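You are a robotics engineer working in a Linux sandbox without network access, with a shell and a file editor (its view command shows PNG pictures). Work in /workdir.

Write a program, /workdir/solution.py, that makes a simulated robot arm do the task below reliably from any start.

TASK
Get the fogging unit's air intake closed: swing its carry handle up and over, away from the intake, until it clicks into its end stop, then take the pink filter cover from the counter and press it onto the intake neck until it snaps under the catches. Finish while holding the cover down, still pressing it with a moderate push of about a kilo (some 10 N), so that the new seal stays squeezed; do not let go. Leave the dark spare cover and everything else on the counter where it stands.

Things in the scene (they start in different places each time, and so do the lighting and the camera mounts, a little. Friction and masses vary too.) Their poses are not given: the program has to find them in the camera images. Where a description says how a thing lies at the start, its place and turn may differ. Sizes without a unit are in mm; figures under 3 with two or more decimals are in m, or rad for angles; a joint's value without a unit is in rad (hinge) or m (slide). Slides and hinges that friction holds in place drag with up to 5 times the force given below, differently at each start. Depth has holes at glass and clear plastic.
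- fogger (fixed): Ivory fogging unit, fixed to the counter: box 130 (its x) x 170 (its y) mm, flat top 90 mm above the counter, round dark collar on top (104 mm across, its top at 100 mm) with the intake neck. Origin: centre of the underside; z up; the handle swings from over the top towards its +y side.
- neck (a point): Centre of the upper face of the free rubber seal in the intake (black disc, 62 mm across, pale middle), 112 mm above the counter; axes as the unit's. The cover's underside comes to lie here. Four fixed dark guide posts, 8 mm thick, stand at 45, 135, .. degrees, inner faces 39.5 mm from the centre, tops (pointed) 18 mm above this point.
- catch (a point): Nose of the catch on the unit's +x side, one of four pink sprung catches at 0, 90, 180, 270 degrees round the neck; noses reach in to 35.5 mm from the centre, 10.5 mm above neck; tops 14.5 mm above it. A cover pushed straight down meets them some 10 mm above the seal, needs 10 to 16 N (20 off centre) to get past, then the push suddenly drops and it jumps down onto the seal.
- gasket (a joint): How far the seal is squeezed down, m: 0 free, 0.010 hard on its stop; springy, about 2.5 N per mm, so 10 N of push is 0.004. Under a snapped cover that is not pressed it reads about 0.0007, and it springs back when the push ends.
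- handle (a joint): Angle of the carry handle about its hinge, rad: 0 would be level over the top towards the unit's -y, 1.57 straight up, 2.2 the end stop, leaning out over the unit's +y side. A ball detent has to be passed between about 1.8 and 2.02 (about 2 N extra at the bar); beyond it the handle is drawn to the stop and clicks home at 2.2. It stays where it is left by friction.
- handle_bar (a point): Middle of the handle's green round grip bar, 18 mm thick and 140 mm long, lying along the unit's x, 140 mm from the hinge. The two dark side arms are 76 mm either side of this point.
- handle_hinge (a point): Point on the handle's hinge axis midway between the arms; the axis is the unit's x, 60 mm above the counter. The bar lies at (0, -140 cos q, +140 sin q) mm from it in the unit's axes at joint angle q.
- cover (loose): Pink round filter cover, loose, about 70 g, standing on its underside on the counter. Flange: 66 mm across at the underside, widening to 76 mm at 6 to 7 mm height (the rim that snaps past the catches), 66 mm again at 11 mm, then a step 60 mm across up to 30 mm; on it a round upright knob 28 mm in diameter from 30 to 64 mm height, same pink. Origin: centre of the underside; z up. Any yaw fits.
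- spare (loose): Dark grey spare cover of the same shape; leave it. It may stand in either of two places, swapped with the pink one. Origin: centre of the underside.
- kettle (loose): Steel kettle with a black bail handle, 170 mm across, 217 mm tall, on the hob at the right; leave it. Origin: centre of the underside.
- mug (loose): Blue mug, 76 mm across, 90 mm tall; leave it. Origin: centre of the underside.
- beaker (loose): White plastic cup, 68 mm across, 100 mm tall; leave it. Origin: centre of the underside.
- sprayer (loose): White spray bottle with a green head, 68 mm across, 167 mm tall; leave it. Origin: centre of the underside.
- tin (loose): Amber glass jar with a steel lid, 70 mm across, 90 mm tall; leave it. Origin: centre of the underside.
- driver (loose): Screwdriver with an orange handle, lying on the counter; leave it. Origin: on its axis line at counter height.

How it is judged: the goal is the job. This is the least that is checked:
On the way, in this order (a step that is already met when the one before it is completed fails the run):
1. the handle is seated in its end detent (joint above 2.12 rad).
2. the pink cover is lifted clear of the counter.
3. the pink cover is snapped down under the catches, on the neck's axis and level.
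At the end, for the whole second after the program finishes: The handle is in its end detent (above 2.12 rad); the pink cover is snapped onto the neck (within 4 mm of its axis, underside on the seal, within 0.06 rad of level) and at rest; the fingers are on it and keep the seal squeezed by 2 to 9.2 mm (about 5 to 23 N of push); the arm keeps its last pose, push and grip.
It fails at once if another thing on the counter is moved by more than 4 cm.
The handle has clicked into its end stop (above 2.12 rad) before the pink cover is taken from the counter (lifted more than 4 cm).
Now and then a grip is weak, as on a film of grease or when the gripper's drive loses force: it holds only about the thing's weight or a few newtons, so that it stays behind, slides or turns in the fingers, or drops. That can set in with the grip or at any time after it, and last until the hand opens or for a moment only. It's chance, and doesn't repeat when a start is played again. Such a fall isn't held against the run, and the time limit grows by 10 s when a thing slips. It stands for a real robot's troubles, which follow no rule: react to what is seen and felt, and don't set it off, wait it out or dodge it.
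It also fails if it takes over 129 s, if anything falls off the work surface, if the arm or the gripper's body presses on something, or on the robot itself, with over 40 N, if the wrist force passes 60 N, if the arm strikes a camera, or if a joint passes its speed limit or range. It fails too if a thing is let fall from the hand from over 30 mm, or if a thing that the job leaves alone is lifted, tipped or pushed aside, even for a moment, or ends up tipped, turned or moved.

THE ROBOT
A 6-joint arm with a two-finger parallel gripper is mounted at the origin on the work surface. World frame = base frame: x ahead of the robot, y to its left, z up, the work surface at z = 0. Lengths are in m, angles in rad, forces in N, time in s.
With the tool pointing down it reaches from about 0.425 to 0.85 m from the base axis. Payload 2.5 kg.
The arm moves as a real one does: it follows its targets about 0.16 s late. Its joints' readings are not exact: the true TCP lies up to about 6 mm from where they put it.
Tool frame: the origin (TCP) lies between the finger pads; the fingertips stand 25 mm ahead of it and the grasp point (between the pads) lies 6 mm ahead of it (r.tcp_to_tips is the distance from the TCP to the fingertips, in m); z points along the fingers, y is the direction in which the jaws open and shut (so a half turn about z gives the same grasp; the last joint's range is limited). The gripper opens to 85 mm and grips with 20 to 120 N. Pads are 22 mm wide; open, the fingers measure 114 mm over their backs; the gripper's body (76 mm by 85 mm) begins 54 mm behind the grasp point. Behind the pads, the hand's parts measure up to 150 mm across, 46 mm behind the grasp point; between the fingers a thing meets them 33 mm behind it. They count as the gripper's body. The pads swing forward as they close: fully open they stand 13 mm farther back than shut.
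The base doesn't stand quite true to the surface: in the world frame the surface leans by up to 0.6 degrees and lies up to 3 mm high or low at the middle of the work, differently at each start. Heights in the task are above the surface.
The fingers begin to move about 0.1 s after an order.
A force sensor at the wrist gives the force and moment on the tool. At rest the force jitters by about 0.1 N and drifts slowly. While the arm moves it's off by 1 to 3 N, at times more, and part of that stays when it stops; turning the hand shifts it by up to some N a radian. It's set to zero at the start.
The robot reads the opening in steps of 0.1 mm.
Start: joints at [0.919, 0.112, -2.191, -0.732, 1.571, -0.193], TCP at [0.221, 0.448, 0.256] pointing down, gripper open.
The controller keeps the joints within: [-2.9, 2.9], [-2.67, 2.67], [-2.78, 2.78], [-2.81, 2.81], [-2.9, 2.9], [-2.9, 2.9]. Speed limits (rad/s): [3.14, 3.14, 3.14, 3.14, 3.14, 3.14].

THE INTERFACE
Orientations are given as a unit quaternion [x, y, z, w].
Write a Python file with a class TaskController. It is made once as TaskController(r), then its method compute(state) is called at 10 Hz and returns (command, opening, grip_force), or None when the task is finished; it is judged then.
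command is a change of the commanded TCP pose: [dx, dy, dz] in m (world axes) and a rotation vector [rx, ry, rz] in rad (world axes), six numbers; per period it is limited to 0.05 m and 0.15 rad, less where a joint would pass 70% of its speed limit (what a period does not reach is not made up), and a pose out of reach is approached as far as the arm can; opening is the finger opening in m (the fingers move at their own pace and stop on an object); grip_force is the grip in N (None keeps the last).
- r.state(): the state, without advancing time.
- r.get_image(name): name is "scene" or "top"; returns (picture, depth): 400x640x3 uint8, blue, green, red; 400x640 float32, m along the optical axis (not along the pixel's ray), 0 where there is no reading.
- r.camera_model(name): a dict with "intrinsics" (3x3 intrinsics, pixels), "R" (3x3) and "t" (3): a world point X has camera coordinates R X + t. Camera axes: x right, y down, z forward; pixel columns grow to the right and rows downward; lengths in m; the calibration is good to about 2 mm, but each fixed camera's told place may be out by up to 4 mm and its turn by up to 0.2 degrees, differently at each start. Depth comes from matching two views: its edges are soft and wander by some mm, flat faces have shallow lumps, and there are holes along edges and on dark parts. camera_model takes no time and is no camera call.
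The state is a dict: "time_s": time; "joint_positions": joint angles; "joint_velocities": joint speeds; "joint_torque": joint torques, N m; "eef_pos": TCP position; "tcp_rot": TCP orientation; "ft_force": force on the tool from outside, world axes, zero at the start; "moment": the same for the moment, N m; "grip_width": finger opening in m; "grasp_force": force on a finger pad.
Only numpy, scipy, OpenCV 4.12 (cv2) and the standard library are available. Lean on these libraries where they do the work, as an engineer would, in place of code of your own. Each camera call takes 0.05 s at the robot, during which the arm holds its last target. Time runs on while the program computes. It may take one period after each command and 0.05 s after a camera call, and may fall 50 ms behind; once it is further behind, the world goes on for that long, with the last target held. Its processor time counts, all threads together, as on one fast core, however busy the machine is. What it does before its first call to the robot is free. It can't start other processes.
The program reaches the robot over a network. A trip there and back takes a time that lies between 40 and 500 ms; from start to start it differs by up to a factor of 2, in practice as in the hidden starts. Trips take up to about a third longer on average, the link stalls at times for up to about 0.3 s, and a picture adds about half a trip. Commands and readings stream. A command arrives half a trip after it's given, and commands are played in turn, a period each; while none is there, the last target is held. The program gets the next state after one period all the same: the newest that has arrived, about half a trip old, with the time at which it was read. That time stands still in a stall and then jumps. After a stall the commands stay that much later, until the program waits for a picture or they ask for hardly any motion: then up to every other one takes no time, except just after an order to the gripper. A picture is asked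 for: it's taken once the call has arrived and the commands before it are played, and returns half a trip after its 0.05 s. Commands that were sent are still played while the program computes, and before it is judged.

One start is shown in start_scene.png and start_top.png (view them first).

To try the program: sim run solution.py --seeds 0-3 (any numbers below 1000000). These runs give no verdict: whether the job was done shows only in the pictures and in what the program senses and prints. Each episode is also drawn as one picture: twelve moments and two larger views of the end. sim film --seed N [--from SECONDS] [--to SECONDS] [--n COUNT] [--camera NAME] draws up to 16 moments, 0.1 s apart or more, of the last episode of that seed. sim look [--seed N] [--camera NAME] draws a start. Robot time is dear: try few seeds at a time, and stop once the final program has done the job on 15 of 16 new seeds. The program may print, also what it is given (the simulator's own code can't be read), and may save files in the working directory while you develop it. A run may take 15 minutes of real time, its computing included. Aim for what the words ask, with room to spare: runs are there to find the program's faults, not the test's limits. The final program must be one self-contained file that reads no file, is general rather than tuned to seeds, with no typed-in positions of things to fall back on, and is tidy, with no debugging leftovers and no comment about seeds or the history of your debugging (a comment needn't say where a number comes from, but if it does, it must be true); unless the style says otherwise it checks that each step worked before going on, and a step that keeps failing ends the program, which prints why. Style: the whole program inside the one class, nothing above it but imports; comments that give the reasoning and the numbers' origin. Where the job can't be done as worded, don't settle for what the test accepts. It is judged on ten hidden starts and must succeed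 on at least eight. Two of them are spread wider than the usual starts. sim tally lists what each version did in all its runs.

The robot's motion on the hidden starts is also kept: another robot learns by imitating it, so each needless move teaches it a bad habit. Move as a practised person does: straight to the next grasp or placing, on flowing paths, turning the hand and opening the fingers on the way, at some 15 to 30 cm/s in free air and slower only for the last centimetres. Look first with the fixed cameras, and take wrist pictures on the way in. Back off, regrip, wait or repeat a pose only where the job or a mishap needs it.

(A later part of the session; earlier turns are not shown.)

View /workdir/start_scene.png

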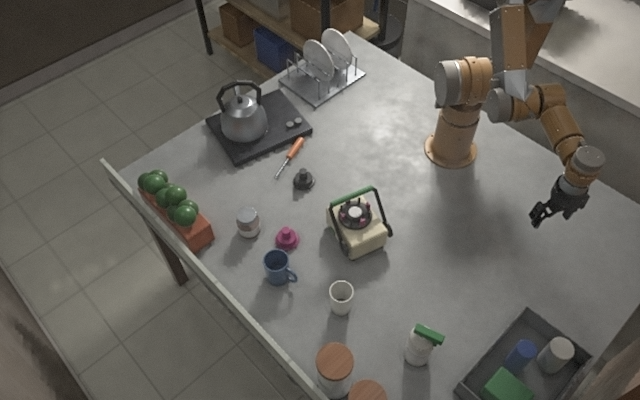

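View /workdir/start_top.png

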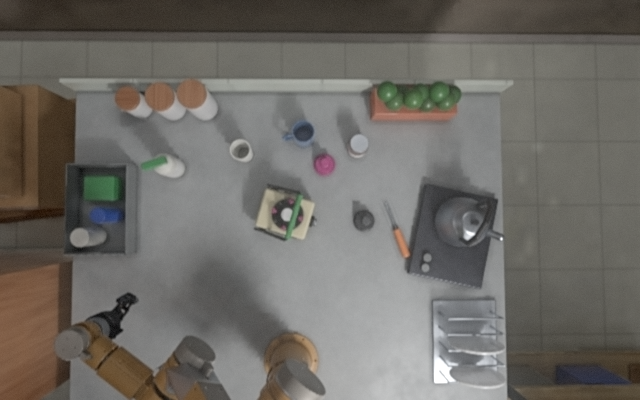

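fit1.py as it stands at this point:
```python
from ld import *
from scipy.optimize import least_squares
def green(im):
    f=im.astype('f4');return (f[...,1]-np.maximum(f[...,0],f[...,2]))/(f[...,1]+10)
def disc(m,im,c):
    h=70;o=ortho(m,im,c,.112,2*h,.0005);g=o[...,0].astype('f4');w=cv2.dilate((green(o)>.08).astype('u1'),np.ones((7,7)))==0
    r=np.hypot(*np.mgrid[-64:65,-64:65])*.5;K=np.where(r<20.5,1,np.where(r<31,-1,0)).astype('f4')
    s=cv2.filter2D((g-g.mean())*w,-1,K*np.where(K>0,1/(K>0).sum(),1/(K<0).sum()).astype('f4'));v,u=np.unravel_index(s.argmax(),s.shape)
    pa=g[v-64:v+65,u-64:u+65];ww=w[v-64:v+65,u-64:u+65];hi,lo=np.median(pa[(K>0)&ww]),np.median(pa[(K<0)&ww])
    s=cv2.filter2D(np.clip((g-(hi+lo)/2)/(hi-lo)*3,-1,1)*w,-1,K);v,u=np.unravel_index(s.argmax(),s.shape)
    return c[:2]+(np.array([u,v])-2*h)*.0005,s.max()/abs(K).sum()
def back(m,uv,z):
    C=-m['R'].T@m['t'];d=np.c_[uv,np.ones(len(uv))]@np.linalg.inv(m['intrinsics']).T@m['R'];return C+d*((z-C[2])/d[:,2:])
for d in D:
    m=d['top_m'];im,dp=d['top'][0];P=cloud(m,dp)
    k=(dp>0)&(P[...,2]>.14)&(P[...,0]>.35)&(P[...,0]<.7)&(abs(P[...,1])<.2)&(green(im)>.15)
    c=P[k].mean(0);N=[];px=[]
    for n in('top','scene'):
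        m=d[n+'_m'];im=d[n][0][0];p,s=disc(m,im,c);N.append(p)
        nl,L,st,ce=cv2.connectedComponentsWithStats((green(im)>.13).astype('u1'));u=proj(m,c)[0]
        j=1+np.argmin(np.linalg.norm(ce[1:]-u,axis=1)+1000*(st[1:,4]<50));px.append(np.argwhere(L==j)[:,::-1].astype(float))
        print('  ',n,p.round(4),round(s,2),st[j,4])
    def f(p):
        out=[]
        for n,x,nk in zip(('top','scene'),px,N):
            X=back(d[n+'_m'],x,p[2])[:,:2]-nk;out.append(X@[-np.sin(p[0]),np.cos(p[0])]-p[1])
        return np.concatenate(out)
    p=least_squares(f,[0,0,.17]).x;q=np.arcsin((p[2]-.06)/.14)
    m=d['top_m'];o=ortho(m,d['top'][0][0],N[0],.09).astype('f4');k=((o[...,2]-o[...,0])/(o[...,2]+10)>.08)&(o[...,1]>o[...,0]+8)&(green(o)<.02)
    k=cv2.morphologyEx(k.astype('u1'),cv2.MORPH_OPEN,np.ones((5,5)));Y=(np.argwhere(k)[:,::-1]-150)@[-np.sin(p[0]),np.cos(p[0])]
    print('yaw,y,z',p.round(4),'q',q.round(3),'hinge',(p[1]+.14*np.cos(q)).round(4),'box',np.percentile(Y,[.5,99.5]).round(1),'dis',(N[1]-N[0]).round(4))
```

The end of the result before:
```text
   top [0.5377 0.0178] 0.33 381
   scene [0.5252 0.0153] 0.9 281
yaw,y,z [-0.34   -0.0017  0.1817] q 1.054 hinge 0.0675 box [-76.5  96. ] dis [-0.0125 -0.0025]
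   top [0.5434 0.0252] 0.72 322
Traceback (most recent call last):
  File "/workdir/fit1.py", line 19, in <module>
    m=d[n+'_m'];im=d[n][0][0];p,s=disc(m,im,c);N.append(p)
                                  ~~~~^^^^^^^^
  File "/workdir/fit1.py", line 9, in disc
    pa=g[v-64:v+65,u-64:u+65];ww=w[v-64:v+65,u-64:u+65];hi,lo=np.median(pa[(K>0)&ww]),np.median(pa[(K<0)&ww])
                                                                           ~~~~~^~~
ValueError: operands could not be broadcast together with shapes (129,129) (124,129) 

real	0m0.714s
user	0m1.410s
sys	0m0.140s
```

```bash
cd /workdir; python3 - <<'E'
s=open('fit1.py').read()
i=s.index('def disc');j=s.index('def back')
s=s[:i]+'''def disc(m,im,c):
    h=220;o=ortho(m,im,c,.112,h,.0005);g=o[...,1].astype('f4');w=cv2.dilate((green(o)>.08).astype('u1'),np.ones((7,7)))==0
    r=np.hypot(*np.mgrid[-80:81,-80:81])*.5;K=np.where(r<20.5,1,np.where(r<40,-1,0)).astype('f4')
    lo,hi=np.percentile(g[w],[8,90])
    s=cv2.filter2D((np.clip((g-(hi+lo)/2)/(hi-lo)*3,-1,1)*w).astype('f4'),-1,K,borderType=0);v,u=np.unravel_index(s.argmax(),s.shape)
    return c[:2]+(np.array([u,v])-h)*.0005,s.max()/abs(K).sum()
'''+s[j:]
open('fit1.py','w').write(s)
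E
time python3 fit1.py
```

```text
   top [0.5382 0.0178] 0.44 381
   scene [0.5252 0.0153] 0.83 281
yaw,y,z [-0.34   -0.0018  0.1815] q 1.051 hinge 0.0677 box [-76.5  95.9] dis [-0.013  -0.0025]
   top [0.5434 0.0252] 0.69 322
   scene [0.5374 0.0302] 0.92 266
yaw,y,z [-0.2054 -0.034   0.1562] q 0.758 hinge 0.0677 box [-79.  93.] dis [-0.006  0.005]
   top [0.5363 0.0479] 0.55 364
   scene [0.5383 0.0494] 0.88 335
yaw,y,z [-0.035  -0.0242  0.1617] q 0.813 hinge 0.072 box [-78.4  90.2] dis [0.002  0.0015]
   top [0.533 0.093] 0.45 347
   scene [0.538  0.0875] 0.63 349
yaw,y,z [ 0.2044 -0.0057  0.1827] q 1.068 hinge 0.0618 box [-78.2  94.9] dis [ 0.005  -0.0055]
   top [ 0.5406 -0.0169] 0.48 408
   scene [0.5156 0.0471] 0.77 397
yaw,y,z [-0.2682  0.0455  0.2674] q nan hinge nan box [-15.7 152.3] dis [-0.025  0.064]
   top [0.5351 0.0018] 0.56 338
   scene [ 0.5251 -0.0077] 0.92 261
yaw,y,z [-0.3006 -0.0246  0.1638] q 0.836 hinge 0.0693 box [-79.3  92.1] dis [-0.01   -0.0095]
/workdir/fit1.py:27: RuntimeWarning: invalid value encountered in arcsin
  p=least_squares(f,[0,0,.17]).x;q=np.arcsin((p[2]-.06)/.14)

real	0m1.006s
user	0m2.895s
sys	0m0.099s
```

```bash
cd /workdir; mkdir -p log; cat > probe.py <<'E'
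import numpy as np, cv2, pickle, time
from scipy.spatial.transform import Rotation as Rot, Slerp
from scipy.optimize import least_squares
class TaskController:
    def __init__(s,r):
        s.r=r;s.g=s.run();s.open=.085;s.force=40;s.log=[];s.pics=[];s.tag='';s.pos=None;s.info={}
    def compute(s,st):
        s.st=st
        if s.pos is None: s.pos=st['eef_pos'].copy();s.rot=Rot.from_quat(st['tcp_rot'])
        try: p,R=next(s.g)
        except StopIteration:
            pickle.dump(dict(log=s.log,pics=s.pics,info=s.info),open('log/p_%.3f_%.3f.pkl'%tuple(s.neck),'wb'));print(s.neck);return None
        c=np.r_[p-s.pos,(R*s.rot.inv()).as_rotvec()];s.pos=np.array(p);s.rot=R;s.log.append((s.tag,s.pos.copy(),s.open,st))
        return c,s.open,s.force
    def look(s,n):
        im,d=s.r.get_image(n);v=dict(s.r.camera_model(n),im=im,d=d,name=n,tag=s.tag,cmd=s.pos.copy(),rot=s.rot.as_matrix(),st=s.r.state());v['C']=-v['R'].T@v['t'];s.pics.append(v);return v
    def back(s,m,uv,z):
        d=np.c_[uv,np.ones(len(uv))]@np.linalg.inv(m['intrinsics']).T@m['R'];return m['C']+d*((z-m['C'][2])/d[:,2:])
    def ortho(s,m,c,h):
        A=np.array([[5e-4,0,c[0]-h*5e-4],[0,5e-4,c[1]-h*5e-4],[0,0,c[2]]]);H=m['intrinsics']@(m['R']@A+np.outer(m['t'],[0,0,1]))
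        return cv2.warpPerspective(m['im'],H,(2*h+1,)*2,flags=cv2.INTER_CUBIC|cv2.WARP_INVERSE_MAP).astype('f4')
    def sil(s,m,c,prof,h=170):
        K=np.zeros((2*h+1,)*2,'u1')
        for r,z in prof:
            k=(m['C'][2]-c[2])/(m['C'][2]-c[2]-z);o=(c[:2]-m['C'][:2])*(k-1)/5e-4+h
            cv2.circle(K,tuple(np.round(o*16).astype(int)),int(r*k/5e-4*16),1,-1,8,4)
        return K.astype('f4')
    def green(s,f):
        f=f.astype('f4');return (f[...,1]-np.maximum(f[...,0],f[...,2]))/(f[...,1]+10)
    def pink(s,f):
        f=f.astype('f4');return (np.minimum(f[...,2],2*f[...,0]-f[...,1])-f[...,1])/(f[...,2]+10)
    def peak(s,E,K,c):
        S=cv2.filter2D(E.astype('f4'),-1,K,borderType=0);v,u=np.unravel_index(S.argmax(),S.shape);return c[:2]+(np.array([u,v])-len(E)//2)*5e-4
    def disc(s,m,c):
        c=np.r_[c[:2],.112];o=s.ortho(m,c,240);g=o[...,1];w=cv2.dilate((s.green(o)>.08).astype('u1'),np.ones((7,7)))==0
        K=s.sil(m,c,[(.064,-.022)])-2*s.sil(m,c,[(.052,-.022),(.052,-.012)])+2*s.sil(m,c,[(.0205,0)]);lo,hi=np.percentile(g[w],[8,90])
        return s.peak(np.clip((g-(hi+lo)/2)/(hi-lo)*3,-1,1)*w,K,c)
    def cov(s,m,c):
        o=s.ortho(m,c,160);p=s.pink(o);zs=np.arange(0,.0641,.002)
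        K=s.sil(m,c,zip(np.interp(zs,[0,.006,.0075,.011,.012,.0301,.0302],[.033,.038,.038,.033,.03,.03,.014]),zs))
        return s.peak(np.clip((p-.2)/.1,-1,1),K,c)
    def R(s,yaw,tilt=0): return Rot.from_euler('xz',[np.pi+tilt,yaw])
    def wait(s,n):
        for _ in range(n): yield s.pos,s.rot
    def move(s,p,R=None,v=.15):
        p0=s.pos.copy();sl=Slerp([0,1],Rot.concatenate([s.rot,R or s.rot]));n=int(np.linalg.norm(p-p0)/v*15)+4
        for t in np.arange(1,n+1)/n:
            u=t*t*(3-2*t);yield p0+(p-p0)*u,sl(u)
    def touch(s,d,v,F,L):
        yield from s.wait(10);f0=s.st['ft_force'].copy()
        for _ in range(int(L/v*10)):
            if -(s.st['ft_force']-f0)@d>F:break
            yield s.pos+d*v*.1,s.rot
        yield from s.wait(10)
    def run(s):
        T=s.look('top');S=s.look('scene');uv=np.argwhere(T['d']>0)[:,::-1];d=T['d'][T['d']>0]
        P=(np.c_[uv,np.ones(len(uv))]@np.linalg.inv(T['intrinsics']).T*d[:,None]-T['t'])@T['R'];col=T['im'][T['d']>0]
        k=(P[:,2]>.13)&(P[:,0]>.35)&(P[:,0]<.7)&(abs(P[:,1])<.2)&(s.green(col)>.15);c=P[k].mean(0)
        nt,ns=s.disc(T,c),s.disc(S,c);s.neck=neck=.65*nt+.35*ns
        e=np.linalg.svd(P[k,:2]-c[:2],full_matrices=False)[2][0];yaw=np.arctan(e[1]/e[0]);ey=np.array([-np.sin(yaw),np.cos(yaw),0]);ez=np.array([0,0,1.])
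        q0=.9
        for _ in range(4): q0=np.arccos((.068-(s.back(T,uv[k],.06+.14*np.sin(q0)).mean(0)[:2]-nt)@ey[:2])/.14)
        k=(s.pink(col)>.25)&(P[:,2]<.08);c=np.r_[np.median(P[k,:2],0),0];ct,cs=s.cov(T,c),s.cov(S,c);cov=.65*ct+.35*cs
        s.info=dict(nt=nt,ns=ns,ct=ct,cs=cs,yaw=yaw,q0=q0);print(s.info)
        H=np.r_[neck,.06]+.068*ey;s.open=.06
        def pose(q):
            tilt=np.clip((1.6-q)*.45,0,.35);R=s.R(yaw,tilt);bar=H+.14*(-np.cos(q)*ey+np.sin(q)*ez)
            return bar+R.apply([0,-.021,-.006]),R
        p,R=pose(q0);p=p-.016*ey;s.tag='fly'
        yield from s.move(np.r_[.42,.28,.26],v=.3);yield from s.move(p+R.apply([0,0,-.06]),R,.3);s.tag='down';yield from s.move(p);s.tag='arc'
        yield from s.move(pose(q0)[0])
        for q in np.r_[np.arange(q0,1.7,.06),np.arange(1.7,2.1,.02)]: yield pose(q)
        yield from s.wait(5);s.look('scene');s.tag='stop';yield from s.touch(ey,.006,8,.03)
        s.tag='tocover';yield from s.move(s.pos-.008*ey+.05*ez);s.open=.05
        yield from s.move(np.r_[cov,.17],s.R(0),.3);yield from s.move(np.r_[cov,.068]);s.look('scene');s.tag='step'
        yield from s.touch(-ez,.005,2,.03);yield from s.move(s.pos+.005*ez);s.tag='close';s.open=0;yield from s.wait(12)
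        G=s.look('scene');s.look('top');n2=s.disc(G,neck);zg=s.pos[2];s.tag='lift';yield from s.move(s.pos+.16*ez)
        xy=cov+n2-cs;yield from s.move(np.r_[xy,zg+.147]);yield from s.wait(4);s.tag='hover';s.look('scene');s.look('top')
        yield from s.move(np.r_[xy,zg+.136]);yield from s.wait(10);f0=s.st['ft_force'].copy();s.tag='ins'
        for _ in range(80):
            f=s.st['ft_force']-f0
            if f[2]>22 or np.linalg.norm(f)>30 or (f[2]>10 and s.st['eef_pos'][2]<zg+.110):break
            lat=np.sign(f[:2])*np.clip(abs(f[:2])-1.5,0,10)*3e-5
            yield s.pos+np.r_[lat,-.0005],s.rot
        s.tag='hold';yield from s.wait(15);s.look('scene')
E
cat > pl.py <<'E'
import pickle,sys,numpy as np
np.set_printoptions(suppress=True,linewidth=200,precision=1,floatmode='fixed')
d=pickle.load(open(sys.argv[1],'rb'))
for tag,c,o,st in d['log']:
    if len(sys.argv)>2 and tag not in sys.argv[2].split(','):continue
    print('%-7s %5.2f'%(tag,st['time_s']),c*1e3,(st['eef_pos']-c)*1e3,st['ft_force'],'%.1f %.0f'%(st['grip_width']*1e3,st['grasp_force']))
E
sim run probe.py --seeds 0-1; ls log pics
```

```text
seed 0: ran (45.31 s, 0.11 s of it while the program computed)
  peaks (forces smoothed over 0.04 s; joint_speed as a share of its limit): {'wrist_N': 25.22, 'joint_speed': 0.22}
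  printed:
    {'nt': array([0.53931441, 0.01901824]), 'ns': array([0.52581441, 0.01601824]), 'ct': array([ 0.41673273, -0.13535976]), 'cs': array([ 0.40273273, -0.13835976]), 'yaw': np.float64(-0.34547083259618855), 'q0': np.float64(1.0324788598231074)}
    [0.53458941 0.01796824]
seed 1: ran (50.08 s, 0.11 s of it while the program computed)
  peaks (forces smoothed over 0.04 s; joint_speed as a share of its limit): {'wrist_N': 21.29, 'joint_speed': 0.17}
  printed:
    {'nt': array([0.53236486, 0.09214908]), 'ns': array([0.53886486, 0.08564908]), 'ct': array([ 0.5679189 , -0.23615847]), 'cs': array([ 0.5749189 , -0.24215847]), 'yaw': np.float64(0.20585417111425808), 'q0': np.float64(1.021215937861236)}
    [0.53463986 0.08987408]
seed 0 drawn, picture: /workdir/pics/film_8_0.png
seed 1 drawn, picture: /workdir/pics/film_8_1.png
2 run
log:
p_0.535_0.018.pkl
p_0.535_0.090.pkl

pics:
film_8_0.png
film_8_1.png
```

View /workdir/pics/film_8_0.png

```bash
cd /workdir; python3 pl.py log/p_0.535_0.018.pkl down,arc,stop,step,close,ins,hold
```

```bash
cd /workdir; python3 pl.py log/p_0.535_0.090.pkl arc,stop,step,close,ins,hold
```

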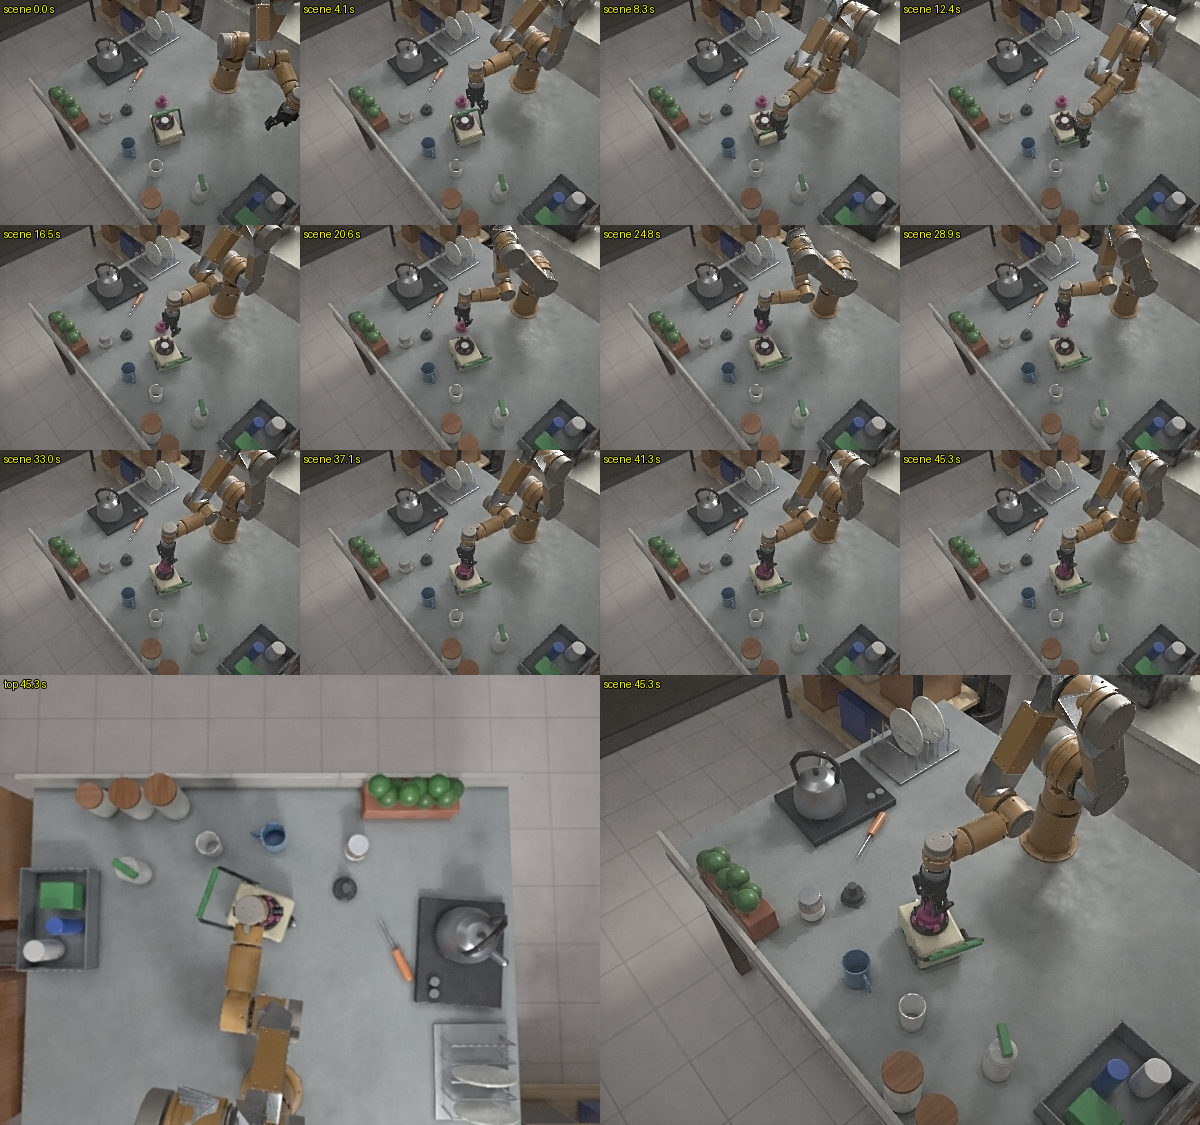

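```text
down     4.22 [529.3   3.2 247.7] [-13.4  41.0   9.6] [ 2.7 -4.1  1.0] 60.0 0
down     4.33 [529.7   4.3 243.3] [-7.6 24.0 13.4] [ 1.8 -2.9  0.5] 60.0 0
down     4.41 [530.2   5.9 236.8] [-4.8 13.7 19.5] [ 1.7 -2.2  0.7] 60.0 0
down     4.53 [530.9   7.8 228.9] [-1.7  2.2 27.0] [ 2.8 -2.6 -0.2] 60.0 0
down     4.63 [531.7   9.9 220.3] [-0.8 -2.7 35.4] [ 2.7 -3.0  0.5] 60.0 0
down     4.74 [532.5  12.0 211.7] [-0.1 -5.2 42.8] [ 2.5 -3.1  1.0] 60.0 0
down     4.83 [533.2  14.0 203.9] [-0.1 -6.9 46.9] [ 2.5 -3.3  0.5] 60.0 0
down     4.90 [533.7  15.6 197.3] [-0.7 -7.5 48.8] [ 2.8 -3.5  0.8] 60.0 0
down     5.04 [534.1  16.7 192.9] [-0.3 -5.7 42.1] [ 2.2 -3.6  0.1] 60.0 0
down     5.13 [534.3  17.1 191.3] [ 0.2 -4.2 36.0] [ 1.2 -3.4 -0.6] 60.0 0
arc      5.22 [534.8  18.6 191.3] [ 0.3 -4.0 29.0] [ 3.1 -3.8  0.6] 60.0 0
arc      5.32 [536.2  22.4 191.3] [-0.4 -5.7 20.9] [ 2.7 -3.2 -0.6] 60.0 0
arc      5.40 [537.8  26.8 191.3] [-1.6 -8.8 15.2] [ 1.9 -2.3 -0.6] 60.0 0
arc      5.54 [539.1  30.5 191.3] [ -2.5 -10.7   8.8] [ 2.4 -3.0  0.4] 60.0 0
arc      5.63 [539.7  32.1 191.3] [ -2.7 -11.5   7.3] [ 1.9 -2.9  0.3] 60.0 0
arc      5.73 [539.7  32.1 191.3] [-2.3 -9.6  6.8] [ 2.9 -3.6  1.3] 60.0 0
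arc      5.83 [542.3  39.3 194.9] [ -4.1 -13.3   2.8] [ 2.5 -3.5  0.1] 60.0 0
arc      5.94 [544.9  46.7 198.0] [ -4.8 -16.4  -0.0] [ 2.9 -3.0  0.6] 60.0 0
arc      6.03 [547.6  54.2 200.7] [ -6.7 -22.8  -3.1] [-1.1 -8.7  2.9] 60.0 3
arc      6.12 [550.4  61.9 202.8] [ -8.6 -28.8  -4.8] [-0.8 -7.7  3.1] 60.0 3
arc      6.23 [553.2  69.8 204.5] [-10.5 -34.9  -6.0] [-2.0 -9.1  3.1] 60.0 3
arc      6.33 [556.1  77.7 205.7] [-11.4 -37.8  -5.4] [-1.2 -9.3  4.1] 60.0 3
arc      6.41 [559.0  85.7 206.4] [-12.0 -39.8  -3.5] [-0.5 -7.9  3.0] 60.0 2
arc      6.53 [561.9  93.8 206.6] [-11.7 -38.9  -0.5] [-0.6 -8.5  3.0] 60.0 2
arc      6.62 [564.8 101.9 206.3] [-11.8 -39.1   2.3] [ 0.8 -7.5  2.5] 60.0 2
arc      6.73 [567.7 109.8 205.7] [-11.7 -37.8   5.4] [ 3.9 -7.4 -0.6] 60.0 2
arc      6.84 [570.5 117.7 205.0] [-11.5 -36.9   7.6] [ 4.3 -7.6  0.9] 60.0 2
arc      6.92 [570.8 118.7 204.8] [ -9.3 -31.0   8.5] [ 2.0 -6.7  2.7] 60.0 2
arc      7.03 [571.8 121.3 204.4] [ -7.2 -24.7   9.1] [ 2.9 -7.7  3.2] 60.0 2
arc      7.13 [572.7 123.9 204.0] [ -5.4 -18.9   9.0] [ 1.7 -6.0  3.6] 60.0 2
arc      7.23 [573.6 126.5 203.5] [ -3.6 -13.3   8.8] [ 2.0 -5.0  2.5] 60.0 2
arc      7.34 [574.6 129.1 202.9] [-2.5 -9.5  8.4] [ 2.8 -5.9  2.5] 60.0 1
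arc      7.42 [575.5 131.6 202.3] [-2.6 -9.9  8.6] [ 1.2 -5.5  2.4] 60.0 1
arc      7.53 [576.4 134.2 201.7] [-2.5 -9.7  9.0] [ 0.9 -5.1  2.5] 60.0 1
arc      7.63 [577.3 136.7 201.0] [-2.5 -9.7  9.3] [ 0.6 -5.4  2.2] 60.0 1
arc      7.68 [578.2 139.3 200.2] [ -2.9 -10.9   9.9] [ 0.0 -5.3  2.4] 60.0 1
arc      7.79 [579.2 141.8 199.4] [ -2.7 -10.8  10.2] [-0.2 -5.4  2.7] 60.0 2
arc      7.92 [580.1 144.3 198.5] [ -2.4 -10.3  10.4] [-1.5 -5.6  3.9] 60.0 2
arc      8.03 [580.9 146.8 197.6] [-2.3 -9.8 10.7] [-1.1 -6.5  2.8] 60.0 2
arc      8.12 [581.8 149.2 196.6] [-2.2 -9.7 11.0] [-1.3 -6.0  3.4] 60.0 2
arc      8.24 [582.7 151.7 195.5] [-1.9 -9.1 11.2] [-0.4 -6.1  3.3] 60.0 2
arc      8.34 [583.6 154.1 194.4] [-1.9 -9.0 11.5] [-0.3 -6.4  3.7] 60.0 2
arc      8.42 [584.5 156.5 193.3] [-2.0 -9.5 12.0] [ 0.3 -6.2  3.2] 60.0 2
arc      8.53 [585.3 158.9 192.1] [-1.9 -9.0 12.1] [ 1.3 -5.5  2.6] 60.0 2
arc      8.63 [586.2 161.3 190.9] [-1.9 -9.0 12.3] [ 2.3 -6.7  1.9] 60.0 1
arc      8.71 [587.0 163.6 189.6] [-2.1 -9.4 12.7] [ 2.1 -6.5  2.9] 60.0 1
arc      8.84 [587.8 165.9 188.2] [-1.8 -8.4 12.7] [ 1.8 -5.6  2.3] 60.0 1
arc      8.90 [588.7 168.2 186.8] [-2.1 -9.2 13.4] [ 2.0 -5.9  2.0] 60.0 1
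arc      9.03 [588.7 168.2 186.8] [-1.0 -6.0 11.8] [ 1.9 -5.7  3.1] 60.0 1
arc      9.11 [588.7 168.2 186.8] [-0.3 -4.1 10.9] [ 1.4 -5.5  2.1] 60.0 1
arc      9.22 [588.7 168.2 186.8] [ 0.6 -1.4  9.3] [ 1.7 -5.2  1.4] 60.0 1
arc      9.33 [588.7 168.2 186.8] [1.5 1.2 7.9] [ 2.2 -4.6  1.6] 60.0 1
arc      9.41 [588.7 168.2 186.8] [2.0 2.7 7.0] [ 2.2 -4.4  1.8] 60.0 1
stop     9.53 [588.7 168.2 186.8] [2.2 3.4 6.5] [ 1.9 -4.7  1.1] 60.0 1
stop    10.03 [588.7 168.2 186.8] [2.3 3.4 6.5] [ 0.5 -4.5  0.8] 60.0 1
stop    10.12 [588.7 168.2 186.8] [2.3 3.4 6.5] [ 0.2 -4.4  0.8] 60.0 1
stop    10.23 [588.7 168.2 186.8] [2.4 3.4 6.5] [-0.1 -4.5  0.9] 60.0 1
stop    10.32 [588.7 168.2 186.8] [2.4 3.4 6.5] [-0.3 -4.3  1.0] 60.0 1
stop    10.41 [588.7 168.2 186.8] [2.4 3.4 6.5] [-0.5 -4.4  0.8] 60.0 1
stop    10.54 [588.7 168.2 186.8] [2.4 3.4 6.5] [-0.2 -4.4  0.7] 60.0 1
stop    10.62 [588.7 168.2 186.8] [2.4 3.4 6.5] [-0.5 -4.4  0.8] 60.0 1
stop    10.74 [588.7 168.2 186.8] [2.4 3.4 6.5] [-0.4 -4.6  0.6] 60.0 1
stop    10.79 [588.7 168.2 186.8] [2.4 3.4 6.5] [-0.6 -4.5  0.5] 60.0 1
stop    10.93 [588.9 168.8 186.8] [2.2 2.8 6.5] [-0.7 -4.4  0.4] 60.0 1
stop    11.03 [589.1 169.3 186.8] [2.0 2.3 6.5] [-0.8 -4.6  0.6] 60.0 1
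stop    11.13 [589.3 169.9 186.8] [1.8 1.7 6.5] [-0.5 -4.7  0.3] 60.0 1
stop    11.22 [589.5 170.5 186.8] [1.6 1.1 6.5] [-0.6 -4.5  0.5] 60.0 1
stop    11.31 [589.7 171.0 186.8] [1.5 0.6 6.5] [-1.0 -4.6  0.2] 60.0 1
stop    11.44 [589.9 171.6 186.8] [1.5 0.3 6.3] [-0.8 -5.4 -1.5] 60.0 1
stop    11.53 [590.1 172.2 186.8] [1.4 0.1 6.2] [-0.6 -5.7 -2.5] 60.0 2
stop    11.62 [590.3 172.7 186.8] [ 1.5 -0.1  6.2] [-1.0 -6.6 -2.9] 60.0 2
stop    11.72 [590.5 173.3 186.8] [1.7 0.0 6.6] [ 0.4 -6.4 -2.1] 60.0 2
stop    11.84 [590.7 173.9 186.8] [1.8 0.0 6.7] [ 0.9 -7.3 -3.4] 60.0 2
stop    11.90 [590.9 174.4 186.8] [ 1.6 -0.3  6.6] [ 1.6 -7.7 -3.9] 60.0 2
stop    12.04 [591.1 175.0 186.8] [1.8 0.3 6.9] [ 1.0 -6.8 -3.0] 60.0 2
stop    12.12 [591.3 175.6 186.8] [1.7 0.1 6.8] [ 1.9 -6.9 -3.4] 60.0 2
stop    12.23 [591.5 176.1 186.8] [1.7 0.3 6.7] [ 1.6 -7.2 -3.4] 60.0 2
stop    12.33 [591.7 176.7 186.8] [1.6 0.5 6.8] [ 1.4 -6.6 -2.6] 60.0 2
stop    12.44 [591.9 177.2 186.8] [1.6 0.6 6.7] [ 1.2 -6.6 -3.0] 60.0 2
stop    12.53 [592.1 177.8 186.8] [1.5 0.3 6.6] [ 1.6 -7.1 -3.6] 60.0 2
stop    12.63 [592.3 178.4 186.8] [1.4 0.4 6.5] [ 1.3 -6.8 -2.9] 60.0 2
stop    12.73 [592.5 178.9 186.8] [1.4 0.5 6.5] [ 0.7 -7.0 -3.0] 60.0 2
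stop    12.81 [592.7 179.5 186.8] [ 1.3 -0.0  6.4] [-0.6 -8.2 -2.2] 60.0 3
stop    12.93 [592.9 180.1 186.8] [ 1.2 -0.5  6.3] [ -3.7 -10.9  -0.2] 60.0 5
stop    13.04 [592.9 180.1 186.8] [ 1.3 -0.4  6.2] [ -6.0 -12.4   1.8] 60.0 6
stop    13.12 [592.9 180.1 186.8] [ 1.4 -0.4  6.1] [ -8.1 -13.6   3.1] 60.0 7
stop    13.21 [592.9 180.1 186.8] [ 1.5 -0.3  6.1] [ -9.8 -14.8   4.2] 60.0 8
stop    13.33 [592.9 180.1 186.8] [ 1.6 -0.2  6.0] [-13.0 -16.5   6.2] 60.0 9
stop    13.43 [592.9 180.1 186.8] [ 1.6 -0.2  5.9] [-14.9 -17.4   7.6] 60.0 10
stop    13.53 [592.9 180.1 186.8] [ 1.7 -0.2  5.9] [-15.1 -17.7   7.6] 60.0 10
stop    13.63 [592.9 180.1 186.8] [ 1.7 -0.2  5.9] [-15.3 -17.7   7.9] 60.0 10
stop    13.74 [592.9 180.1 186.8] [ 1.7 -0.2  5.9] [-15.2 -17.9   7.8] 60.0 10
stop    13.84 [592.9 180.1 186.8] [ 1.7 -0.2  5.9] [-15.3 -17.8   7.7] 60.0 10
stop    13.93 [592.9 180.1 186.8] [ 1.7 -0.2  5.9] [-15.2 -17.9   8.0] 60.0 10
step    18.54 [ 411.8 -136.4   68.0] [ 2.9  3.3 26.6] [ 1.6 -1.9  0.9] 50.0 0
step    19.03 [ 411.8 -136.4   68.0] [2.8 3.3 7.0] [ 2.3 -2.1  0.2] 50.0 0
step    19.13 [ 411.8 -136.4   68.0] [2.9 3.2 7.1] [ 2.5 -2.1  0.4] 50.0 0
step    19.25 [ 411.8 -136.4   68.0] [2.8 3.2 7.0] [ 2.3 -2.0  0.4] 50.0 0
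step    19.34 [ 411.8 -136.4   68.0] [2.8 3.2 6.9] [ 2.4 -2.0  0.1] 50.0 0
step    19.44 [ 411.8 -136.4   68.0] [2.8 3.2 6.9] [ 2.3 -1.9  0.2] 50.0 0
step    19.54 [ 411.8 -136.4   68.0] [2.7 3.2 6.8] [ 2.4 -2.2  0.4] 50.0 0
step    19.65 [ 411.8 -136.4   68.0] [2.7 3.2 6.8] [ 2.4 -2.0  0.3] 50.0 0
step    19.71 [ 411.8 -136.4   68.0] [2.7 3.2 6.8] [ 2.3 -2.0  0.5] 50.0 0
step    19.85 [ 411.8 -136.4   68.0] [2.7 3.2 6.7] [ 2.3 -2.0  0.3] 50.0 0
step    19.93 [ 411.8 -136.4   67.5] [2.7 3.2 7.2] [ 2.5 -2.1  0.3] 50.0 0
step    20.04 [ 411.8 -136.4   67.0] [2.7 3.2 7.7] [ 2.4 -2.0  0.5] 50.0 0
step    20.13 [ 411.8 -136.4   66.5] [2.7 3.2 8.2] [ 2.3 -2.0  0.4] 50.0 0
step    20.23 [ 411.8 -136.4   66.0] [2.7 3.2 8.7] [ 2.5 -2.1  0.2] 50.0 0
step    20.32 [ 411.8 -136.4   65.5] [2.7 3.3 9.1] [ 2.5 -2.1  0.5] 50.0 0
step    20.44 [ 411.8 -136.4   65.0] [2.6 3.3 9.0] [ 2.6 -1.8  0.4] 50.0 0
step    20.55 [ 411.8 -136.4   64.5] [2.4 3.4 8.9] [ 2.3 -2.1  0.2] 50.0 0
step    20.63 [ 411.8 -136.4   64.0] [2.3 3.5 8.9] [ 2.6 -2.3  0.1] 50.0 0
step    20.73 [ 411.8 -136.4   63.5] [2.2 3.5 8.9] [ 2.3 -1.8  0.0] 50.0 0
step    20.84 [ 411.8 -136.4   63.0] [2.1 3.6 8.9] [ 2.4 -2.1  0.4] 50.0 0
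step    20.92 [ 411.8 -136.4   62.5] [2.2 3.5 9.1] [ 2.0 -2.0  0.2] 50.0 0
step    21.05 [ 411.8 -136.4   62.0] [2.4 3.4 9.0] [ 2.2 -2.0  0.4] 50.0 0
step    21.14 [ 411.8 -136.4   61.5] [2.4 3.4 9.1] [ 2.2 -1.8  0.5] 50.0 0
step    21.24 [ 411.8 -136.4   61.0] [2.5 3.4 9.1] [ 2.5 -2.0  0.4] 50.0 0
step    21.33 [ 411.8 -136.4   60.5] [2.5 3.4 9.2] [ 2.7 -1.9  0.4] 50.0 0
step    21.44 [ 411.8 -136.4   60.0] [2.5 3.3 9.1] [ 2.2 -1.8  0.7] 50.0 0
step    21.51 [ 411.8 -136.4   59.5] [2.5 3.3 9.3] [ 2.1 -1.7  0.2] 50.0 0
step    21.63 [ 411.8 -136.4   59.0] [2.6 3.3 9.2] [ 2.4 -1.9  0.2] 50.0 0
step    21.73 [ 411.8 -136.4   58.5] [2.5 3.3 9.2] [ 2.4 -1.9  0.5] 50.0 0
step    21.83 [ 411.8 -136.4   58.0] [2.5 3.3 9.2] [ 2.6 -1.6  0.4] 50.0 0
step    21.89 [ 411.8 -136.4   57.5] [2.6 3.3 9.4] [ 2.2 -1.9  0.1] 50.0 0
step    22.04 [ 411.8 -136.4   57.0] [2.5 3.3 9.1] [ 2.2 -1.9  0.4] 50.0 0
step    22.14 [ 411.8 -136.4   56.5] [2.6 3.3 9.2] [ 2.5 -1.8  0.4] 50.0 0
step    22.15 [ 411.8 -136.4   56.0] [2.5 3.3 9.6] [ 2.1 -1.7  0.1] 50.0 0
step    22.15 [ 411.8 -136.4   55.5] [ 2.5  3.3 10.1] [ 2.1 -1.7  0.1] 50.0 0
step    22.43 [ 411.8 -136.4   55.0] [2.5 3.3 9.2] [ 2.5 -1.7  0.5] 50.0 0
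step    22.55 [ 411.8 -136.4   54.5] [2.5 3.3 9.2] [ 2.2 -1.9  0.0] 50.0 0
step    22.63 [ 411.8 -136.4   54.0] [2.6 3.3 9.5] [ 2.2 -2.0  0.3] 50.0 0
step    22.75 [ 411.8 -136.4   53.5] [2.6 3.3 9.4] [ 2.3 -1.8  0.3] 50.0 0
step    22.85 [ 411.8 -136.4   53.0] [2.6 3.3 9.4] [ 2.6 -1.6  0.2] 50.0 0
step    22.94 [ 411.8 -136.4   52.5] [2.5 3.3 9.5] [ 2.2 -1.6  0.5] 50.0 0
step    23.04 [ 411.8 -136.4   52.0] [2.5 3.3 9.5] [ 2.4 -1.9  0.5] 50.0 0
step    23.12 [ 411.8 -136.4   51.5] [2.5 3.3 9.6] [ 2.1 -2.0  0.7] 50.0 0
step    23.24 [ 411.8 -136.4   51.0] [2.5 3.3 9.5] [ 2.1 -2.1  0.4] 50.0 0
step    23.34 [ 411.8 -136.4   50.5] [2.6 3.3 9.5] [ 2.4 -1.9  0.3] 50.0 0
step    23.44 [ 411.8 -136.4   50.0] [2.5 3.3 9.5] [ 2.1 -1.6  0.3] 50.0 0
step    23.55 [ 411.8 -136.4   49.5] [2.6 3.3 9.5] [ 2.4 -1.8  0.5] 50.0 0
step    23.64 [ 411.8 -136.4   49.0] [2.5 3.3 9.5] [ 2.2 -1.9  0.3] 50.0 0
step    23.75 [ 411.8 -136.4   48.5] [2.5 3.3 9.4] [ 1.9 -1.8  0.4] 50.0 0
step    23.81 [ 411.8 -136.4   48.0] [2.5 3.3 9.7] [ 2.3 -1.9  0.3] 50.0 0
step    23.91 [ 411.8 -136.4   47.5] [2.7 3.3 9.8] [ 2.2 -1.9  2.2] 50.0 1
step    24.04 [ 411.8 -136.4   47.5] [3.1 3.0 9.7] [ 1.1 -1.0  6.6] 50.0 3
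step    24.06 [ 411.8 -136.4   47.5] [3.2 2.9 9.7] [ 1.2 -1.0  7.1] 50.0 4
step    24.06 [ 411.8 -136.4   47.5] [3.2 2.9 9.7] [ 1.2 -1.0  7.1] 50.0 4
step    24.34 [ 411.8 -136.4   47.5] [4.2 2.2 9.5] [ 0.7 -1.1 14.5] 50.0 7
step    24.43 [ 411.8 -136.4   47.5] [4.5 2.0 9.5] [ 0.7 -0.7 16.7] 50.0 8
step    24.50 [ 411.8 -136.4   47.5] [4.6 1.8 9.5] [ 0.4 -0.7 17.5] 50.0 9
step    24.63 [ 411.8 -136.4   47.5] [4.7 1.8 9.5] [ 0.3 -0.3 17.7] 50.0 9
step    24.73 [ 411.8 -136.4   47.5] [4.7 1.8 9.5] [ 0.2 -0.5 17.9] 50.0 9
step    24.84 [ 411.8 -136.4   47.5] [4.7 1.8 9.5] [ 0.5 -0.2 18.1] 50.0 9
step    24.95 [ 411.8 -136.4   47.5] [4.7 1.8 9.5] [ 0.5 -0.5 17.8] 50.0 9
step    25.03 [ 411.8 -136.4   48.3] [4.7 1.8 8.7] [ 0.3 -0.1 18.0] 50.0 9
step    25.14 [ 411.8 -136.4   50.0] [4.7 1.8 7.0] [ 0.3 -0.5 18.0] 50.0 9
step    25.24 [ 411.8 -136.4   51.7] [4.7 1.8 5.2] [ 0.3 -0.4 18.1] 50.0 9
step    25.31 [ 411.8 -136.4   52.5] [4.7 1.8 4.5] [ 0.4 -0.4 18.1] 50.0 9
close   25.43 [ 411.8 -136.4   52.5] [4.7 1.8 4.5] [ 0.2 -0.4 17.7] 50.0 9
close   25.55 [ 411.8 -136.4   52.5] [4.7 1.8 4.6] [ 2.7 -2.4 10.5] 50.0 5
close   25.63 [ 411.8 -136.4   52.5] [4.2 2.1 4.7] [ 2.8 -3.0  4.2] 50.0 2
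close   25.74 [ 411.8 -136.4   52.5] [2.9 3.1 5.0] [ 2.1 -1.7  0.6] 50.0 0
close   25.78 [ 411.8 -136.4   52.5] [2.7 3.2 5.4] [ 2.3 -1.6  0.3] 50.0 0
close   25.78 [ 411.8 -136.4   52.5] [2.7 3.2 5.4] [ 2.3 -1.6  0.3] 50.0 0
close   26.00 [ 411.8 -136.4   52.5] [3.8 2.3 7.9] [ 2.8 -3.3  9.4] 27.0 41
close   26.13 [ 411.8 -136.4   52.5] [3.8 2.3 7.9] [ 2.9 -3.3  7.9] 27.0 41
close   26.25 [ 411.8 -136.4   52.5] [3.8 2.3 8.0] [ 3.2 -3.1  8.1] 27.0 41
close   26.33 [ 411.8 -136.4   52.5] [3.8 2.3 7.9] [ 3.2 -3.3  8.1] 27.0 41
close   26.44 [ 411.8 -136.4   52.5] [3.8 2.3 7.9] [ 3.1 -3.2  8.1] 27.0 41
close   26.54 [ 411.8 -136.4   52.5] [3.8 2.3 7.9] [ 3.2 -3.1  8.1] 27.0 41
ins     34.58 [534.7  16.9 188.0] [2.5 3.3 7.2] [ 2.4 -2.3 -0.4] 27.0 41
ins     34.64 [534.7  16.9 187.5] [2.5 3.3 7.7] [ 2.3 -2.2 -0.4] 27.0 41
ins     34.78 [534.7  16.9 187.0] [2.5 3.3 8.2] [ 2.5 -2.1 -0.4] 27.0 41
ins     34.89 [534.7  16.9 186.5] [2.5 3.3 8.7] [ 2.3 -1.9 -0.4] 27.0 41
ins     34.96 [534.7  16.9 186.0] [2.5 3.3 9.2] [ 2.4 -2.3 -0.3] 27.0 41
ins     35.08 [534.7  16.9 185.5] [2.6 3.3 9.3] [ 2.5 -2.4 -0.3] 27.0 41
ins     35.18 [534.7  16.9 185.0] [2.5 3.3 9.3] [ 2.2 -1.9 -0.3] 27.0 41
ins     35.29 [534.7  16.9 184.5] [2.5 3.3 9.2] [ 1.9 -2.0 -0.2] 27.0 41
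ins     35.37 [534.7  16.9 184.0] [2.5 3.3 9.4] [ 2.5 -1.8 -0.1] 27.0 41
ins     35.46 [534.7  16.9 183.5] [2.5 3.3 9.4] [ 2.0 -2.1 -0.3] 27.0 41
ins     35.58 [534.7  16.9 183.0] [2.5 3.3 9.4] [ 2.4 -2.2 -0.3] 27.0 41
ins     35.70 [534.7  16.9 182.5] [2.5 3.3 9.2] [ 2.1 -2.2 -0.5] 27.0 41
ins     35.78 [534.7  16.9 182.0] [2.5 3.3 9.3] [ 2.4 -2.1 -0.5] 27.0 41
ins     35.88 [534.7  16.9 181.5] [2.5 3.3 9.3] [ 2.0 -2.2 -0.3] 27.0 41
ins     35.94 [534.7  16.9 181.0] [2.5 3.3 9.5] [ 2.1 -2.1 -0.4] 27.0 41
ins     36.08 [534.7  16.9 180.5] [2.5 3.3 9.4] [ 2.2 -2.0 -0.3] 27.0 41
ins     36.17 [534.7  16.9 180.0] [2.5 3.3 9.4] [ 2.1 -2.0 -0.4] 27.0 41
ins     36.28 [534.7  16.9 179.5] [2.5 3.3 9.3] [ 2.2 -2.1 -0.4] 27.0 41
ins     36.34 [534.7  16.9 179.0] [2.5 3.3 9.5] [ 2.3 -2.1 -0.4] 27.0 41
ins     36.48 [534.7  16.9 178.5] [2.5 3.3 9.4] [ 2.6 -1.9 -0.4] 27.0 41
ins     36.59 [534.7  16.9 178.0] [2.6 3.3 9.4] [ 2.1 -2.0  0.5] 27.0 41
ins     36.67 [534.7  16.9 177.5] [2.8 3.2 9.7] [ 2.1 -2.5  1.2] 27.0 41
ins     36.79 [534.7  16.9 177.0] [3.0 3.0 9.9] [ 1.4 -3.0  2.9] 27.0 41
ins     36.88 [534.7  16.9 176.5] [ 3.1  2.9 10.1] [ 1.7 -3.6  3.6] 27.0 41
ins     36.98 [534.7  16.9 176.0] [ 3.0  2.7 10.0] [ 2.2 -4.4  3.6] 27.0 41
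ins     37.10 [534.7  16.8 175.5] [2.8 2.7 9.7] [ 2.0 -5.5  3.9] 27.0 41
ins     37.19 [534.7  16.8 175.0] [2.8 2.7 9.7] [ 1.6 -5.8  5.0] 27.0 41
ins     37.29 [534.7  16.7 174.5] [2.9 2.7 9.8] [ 1.6 -6.5  4.8] 27.0 41
ins     37.39 [534.7  16.6 174.0] [2.9 2.7 9.8] [ 0.9 -7.3  6.2] 27.0 42
ins     37.49 [534.6  16.5 173.5] [2.9 2.7 9.9] [-0.7 -7.6  7.3] 27.0 42
ins     37.59 [534.5  16.4 173.0] [ 3.0  2.7 10.0] [-2.4 -7.8  9.9] 27.0 42
ins     37.67 [534.4  16.2 172.5] [ 3.2  2.8 10.3] [-4.2 -8.0 11.5] 27.0 43
ins     37.77 [534.2  16.1 172.0] [ 3.2  2.8 10.3] [-5.9 -8.3 10.8] 27.0 43
ins     37.89 [533.9  15.9 171.5] [ 3.2  2.7 10.0] [-7.0 -9.2 13.0] 27.0 43
ins     37.96 [533.7  15.8 171.0] [ 3.5  2.8 10.2] [-8.2 -9.5 14.4] 27.0 44
ins     38.09 [533.7  15.7 170.5] [2.7 3.5 8.6] [ 1.8 -7.3  2.2] 27.0 41
ins     38.17 [533.6  15.5 170.0] [2.8 3.6 8.9] [-0.2 -7.6  4.3] 27.0 42
ins     38.29 [533.6  15.4 169.5] [2.7 3.6 8.9] [ 0.9 -7.2  3.2] 27.0 42
ins     38.40 [533.7  15.3 169.0] [2.4 3.8 8.5] [ 4.3 -7.4 -0.5] 27.0 41
ins     38.47 [533.7  15.2 168.5] [2.1 3.9 8.6] [ 5.2 -7.2 -1.9] 27.0 40
ins     38.60 [533.7  15.1 168.0] [1.9 3.8 8.3] [ 5.6 -6.8 -3.1] 27.0 40
ins     38.68 [533.8  15.0 167.5] [1.8 3.8 8.3] [ 6.5 -7.1 -3.3] 27.0 40
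ins     38.79 [533.9  14.9 167.0] [1.6 3.8 8.1] [ 6.3 -7.3 -3.5] 27.0 40
ins     38.90 [533.9  14.8 166.5] [1.4 3.8 7.9] [ 5.7 -7.5 -4.0] 27.0 40
ins     39.00 [534.0  14.7 166.0] [1.2 3.8 7.6] [ 5.2 -7.3 -4.3] 27.0 40
ins     39.04 [534.0  14.6 165.5] [1.2 3.8 7.9] [ 4.7 -6.9 -3.8] 27.0 40
ins     39.18 [534.0  14.5 165.0] [1.3 3.9 8.0] [ 2.4 -6.4 -0.8] 27.0 41
ins     39.27 [534.0  14.5 164.5] [1.5 4.0 8.3] [ 1.4 -6.2 -0.3] 27.0 41
ins     39.38 [534.0  14.4 164.0] [1.8 4.1 8.6] [ 1.0 -5.6  0.2] 27.0 41
ins     39.48 [534.0  14.4 163.5] [2.1 4.2 8.8] [-0.2 -5.1  1.2] 27.0 42
ins     39.60 [533.9  14.4 163.0] [2.4 4.1 9.0] [-1.3 -4.2  2.3] 27.0 42
ins     39.68 [533.8  14.4 162.5] [2.5 4.1 9.2] [-2.1 -3.7  3.9] 27.0 42
ins     39.75 [533.7  14.4 162.0] [2.8 4.0 9.6] [-3.1 -3.7  4.8] 27.0 43
ins     39.87 [533.5  14.4 161.5] [3.1 4.0 9.7] [-4.0 -3.6  6.3] 27.0 43
ins     39.99 [533.4  14.4 161.0] [3.3 3.9 9.8] [-4.2 -3.5  7.3] 27.0 43
ins     40.07 [533.2  14.4 160.5] [ 3.5  3.9 10.0] [-5.0 -3.5  7.8] 27.0 43
ins     40.14 [533.0  14.4 160.0] [ 3.7  3.8 10.3] [-4.9 -3.6  8.4] 27.0 44
ins     40.30 [532.8  14.4 159.5] [ 3.9  3.8 10.3] [-5.6 -3.3  9.8] 27.0 44
ins     40.39 [532.6  14.4 159.0] [ 4.2  3.8 10.5] [-6.0 -3.3 10.6] 27.0 44
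ins     40.50 [532.4  14.4 158.5] [ 4.3  3.8 10.7] [-5.7 -3.4 11.5] 27.0 44
ins     40.56 [532.2  14.4 158.0] [ 4.5  3.8 11.0] [-5.8 -3.4 11.9] 27.0 44
ins     40.68 [532.0  14.4 157.5] [ 4.7  3.8 11.1] [-5.8 -3.6 12.8] 27.0 45
ins     40.79 [531.8  14.4 157.0] [ 4.9  3.8 11.3] [-6.1 -3.0 13.6] 27.0 45
ins     40.88 [531.6  14.4 156.5] [ 5.1  3.8 11.5] [-6.1 -2.9 14.1] 27.0 45
ins     40.98 [531.4  14.4 156.0] [ 5.2  3.8 11.7] [-6.1 -3.1 14.4] 27.0 45
ins     41.09 [531.2  14.4 155.5] [ 5.4  3.8 11.9] [-6.3 -3.3 15.7] 27.0 45
ins     41.19 [531.0  14.4 155.0] [ 5.6  3.8 12.2] [-6.1 -2.9 16.1] 27.0 45
ins     41.27 [530.8  14.4 154.5] [ 5.8  3.8 12.4] [-5.9 -2.9 16.6] 27.0 45
ins     41.38 [530.6  14.4 154.0] [ 6.0  3.8 12.6] [-5.7 -2.9 17.2] 27.0 46
ins     41.48 [530.4  14.4 153.5] [ 6.1  3.8 12.9] [-5.7 -2.6 17.8] 27.0 46
ins     41.59 [530.2  14.4 153.0] [ 6.3  3.8 13.0] [-5.9 -2.9 18.6] 27.0 46
ins     41.69 [530.0  14.4 152.5] [ 6.5  3.8 13.2] [-6.0 -2.7 19.4] 27.0 46
ins     41.77 [529.8  14.4 152.0] [ 6.7  3.8 13.5] [-5.9 -2.6 19.7] 27.0 46
ins     41.89 [529.5  14.4 151.5] [ 6.8  3.8 13.7] [-6.2 -2.4 20.9] 27.0 46
hold    42.00 [529.5  14.4 151.5] [ 6.8  3.8 13.4] [-5.8 -2.4 21.7] 27.0 47
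hold    42.08 [529.5  14.4 151.5] [ 6.8  3.8 13.1] [-5.6 -2.5 21.9] 27.0 47
hold    42.19 [529.5  14.4 151.5] [ 6.7  3.8 12.8] [-5.6 -2.4 22.7] 27.0 47
hold    42.26 [529.5  14.4 151.5] [ 6.7  3.8 12.6] [-5.5 -2.2 23.1] 27.0 47
hold    42.39 [529.5  14.4 151.5] [ 6.7  3.8 12.3] [-5.6 -2.3 24.0] 27.0 47
hold    42.49 [529.5  14.4 151.5] [ 6.7  3.8 12.2] [-5.7 -2.3 24.3] 27.0 47
hold    42.59 [529.5  14.4 151.5] [ 6.7  3.8 12.2] [-5.6 -2.2 24.2] 27.0 47
hold    42.67 [529.5  14.4 151.5] [ 6.7  3.8 12.2] [-5.7 -2.2 24.2] 27.0 47
hold    42.80 [529.5  14.4 151.5] [ 6.7  3.8 12.2] [-5.7 -2.4 24.1] 27.0 47
hold    42.88 [529.5  14.4 151.5] [ 6.7  3.8 12.2] [-5.8 -2.4 24.1] 27.0 47
hold    42.94 [529.5  14.4 151.5] [ 6.7  3.8 12.2] [-5.9 -2.2 24.0] 27.0 47
hold    43.06 [529.5  14.4 151.5] [ 6.7  3.8 12.2] [-5.7 -2.4 24.1] 27.0 47
hold    43.18 [529.5  14.4 151.5] [ 6.7  3.8 12.2] [-5.9 -2.3 24.1] 27.0 47
hold    43.28 [529.5  14.4 151.5] [ 6.7  3.8 12.2] [-5.8 -2.4 24.1] 27.0 47
hold    43.38 [529.5  14.4 151.5] [ 6.7  3.8 12.2] [-5.8 -2.5 24.1] 27.0 47
```

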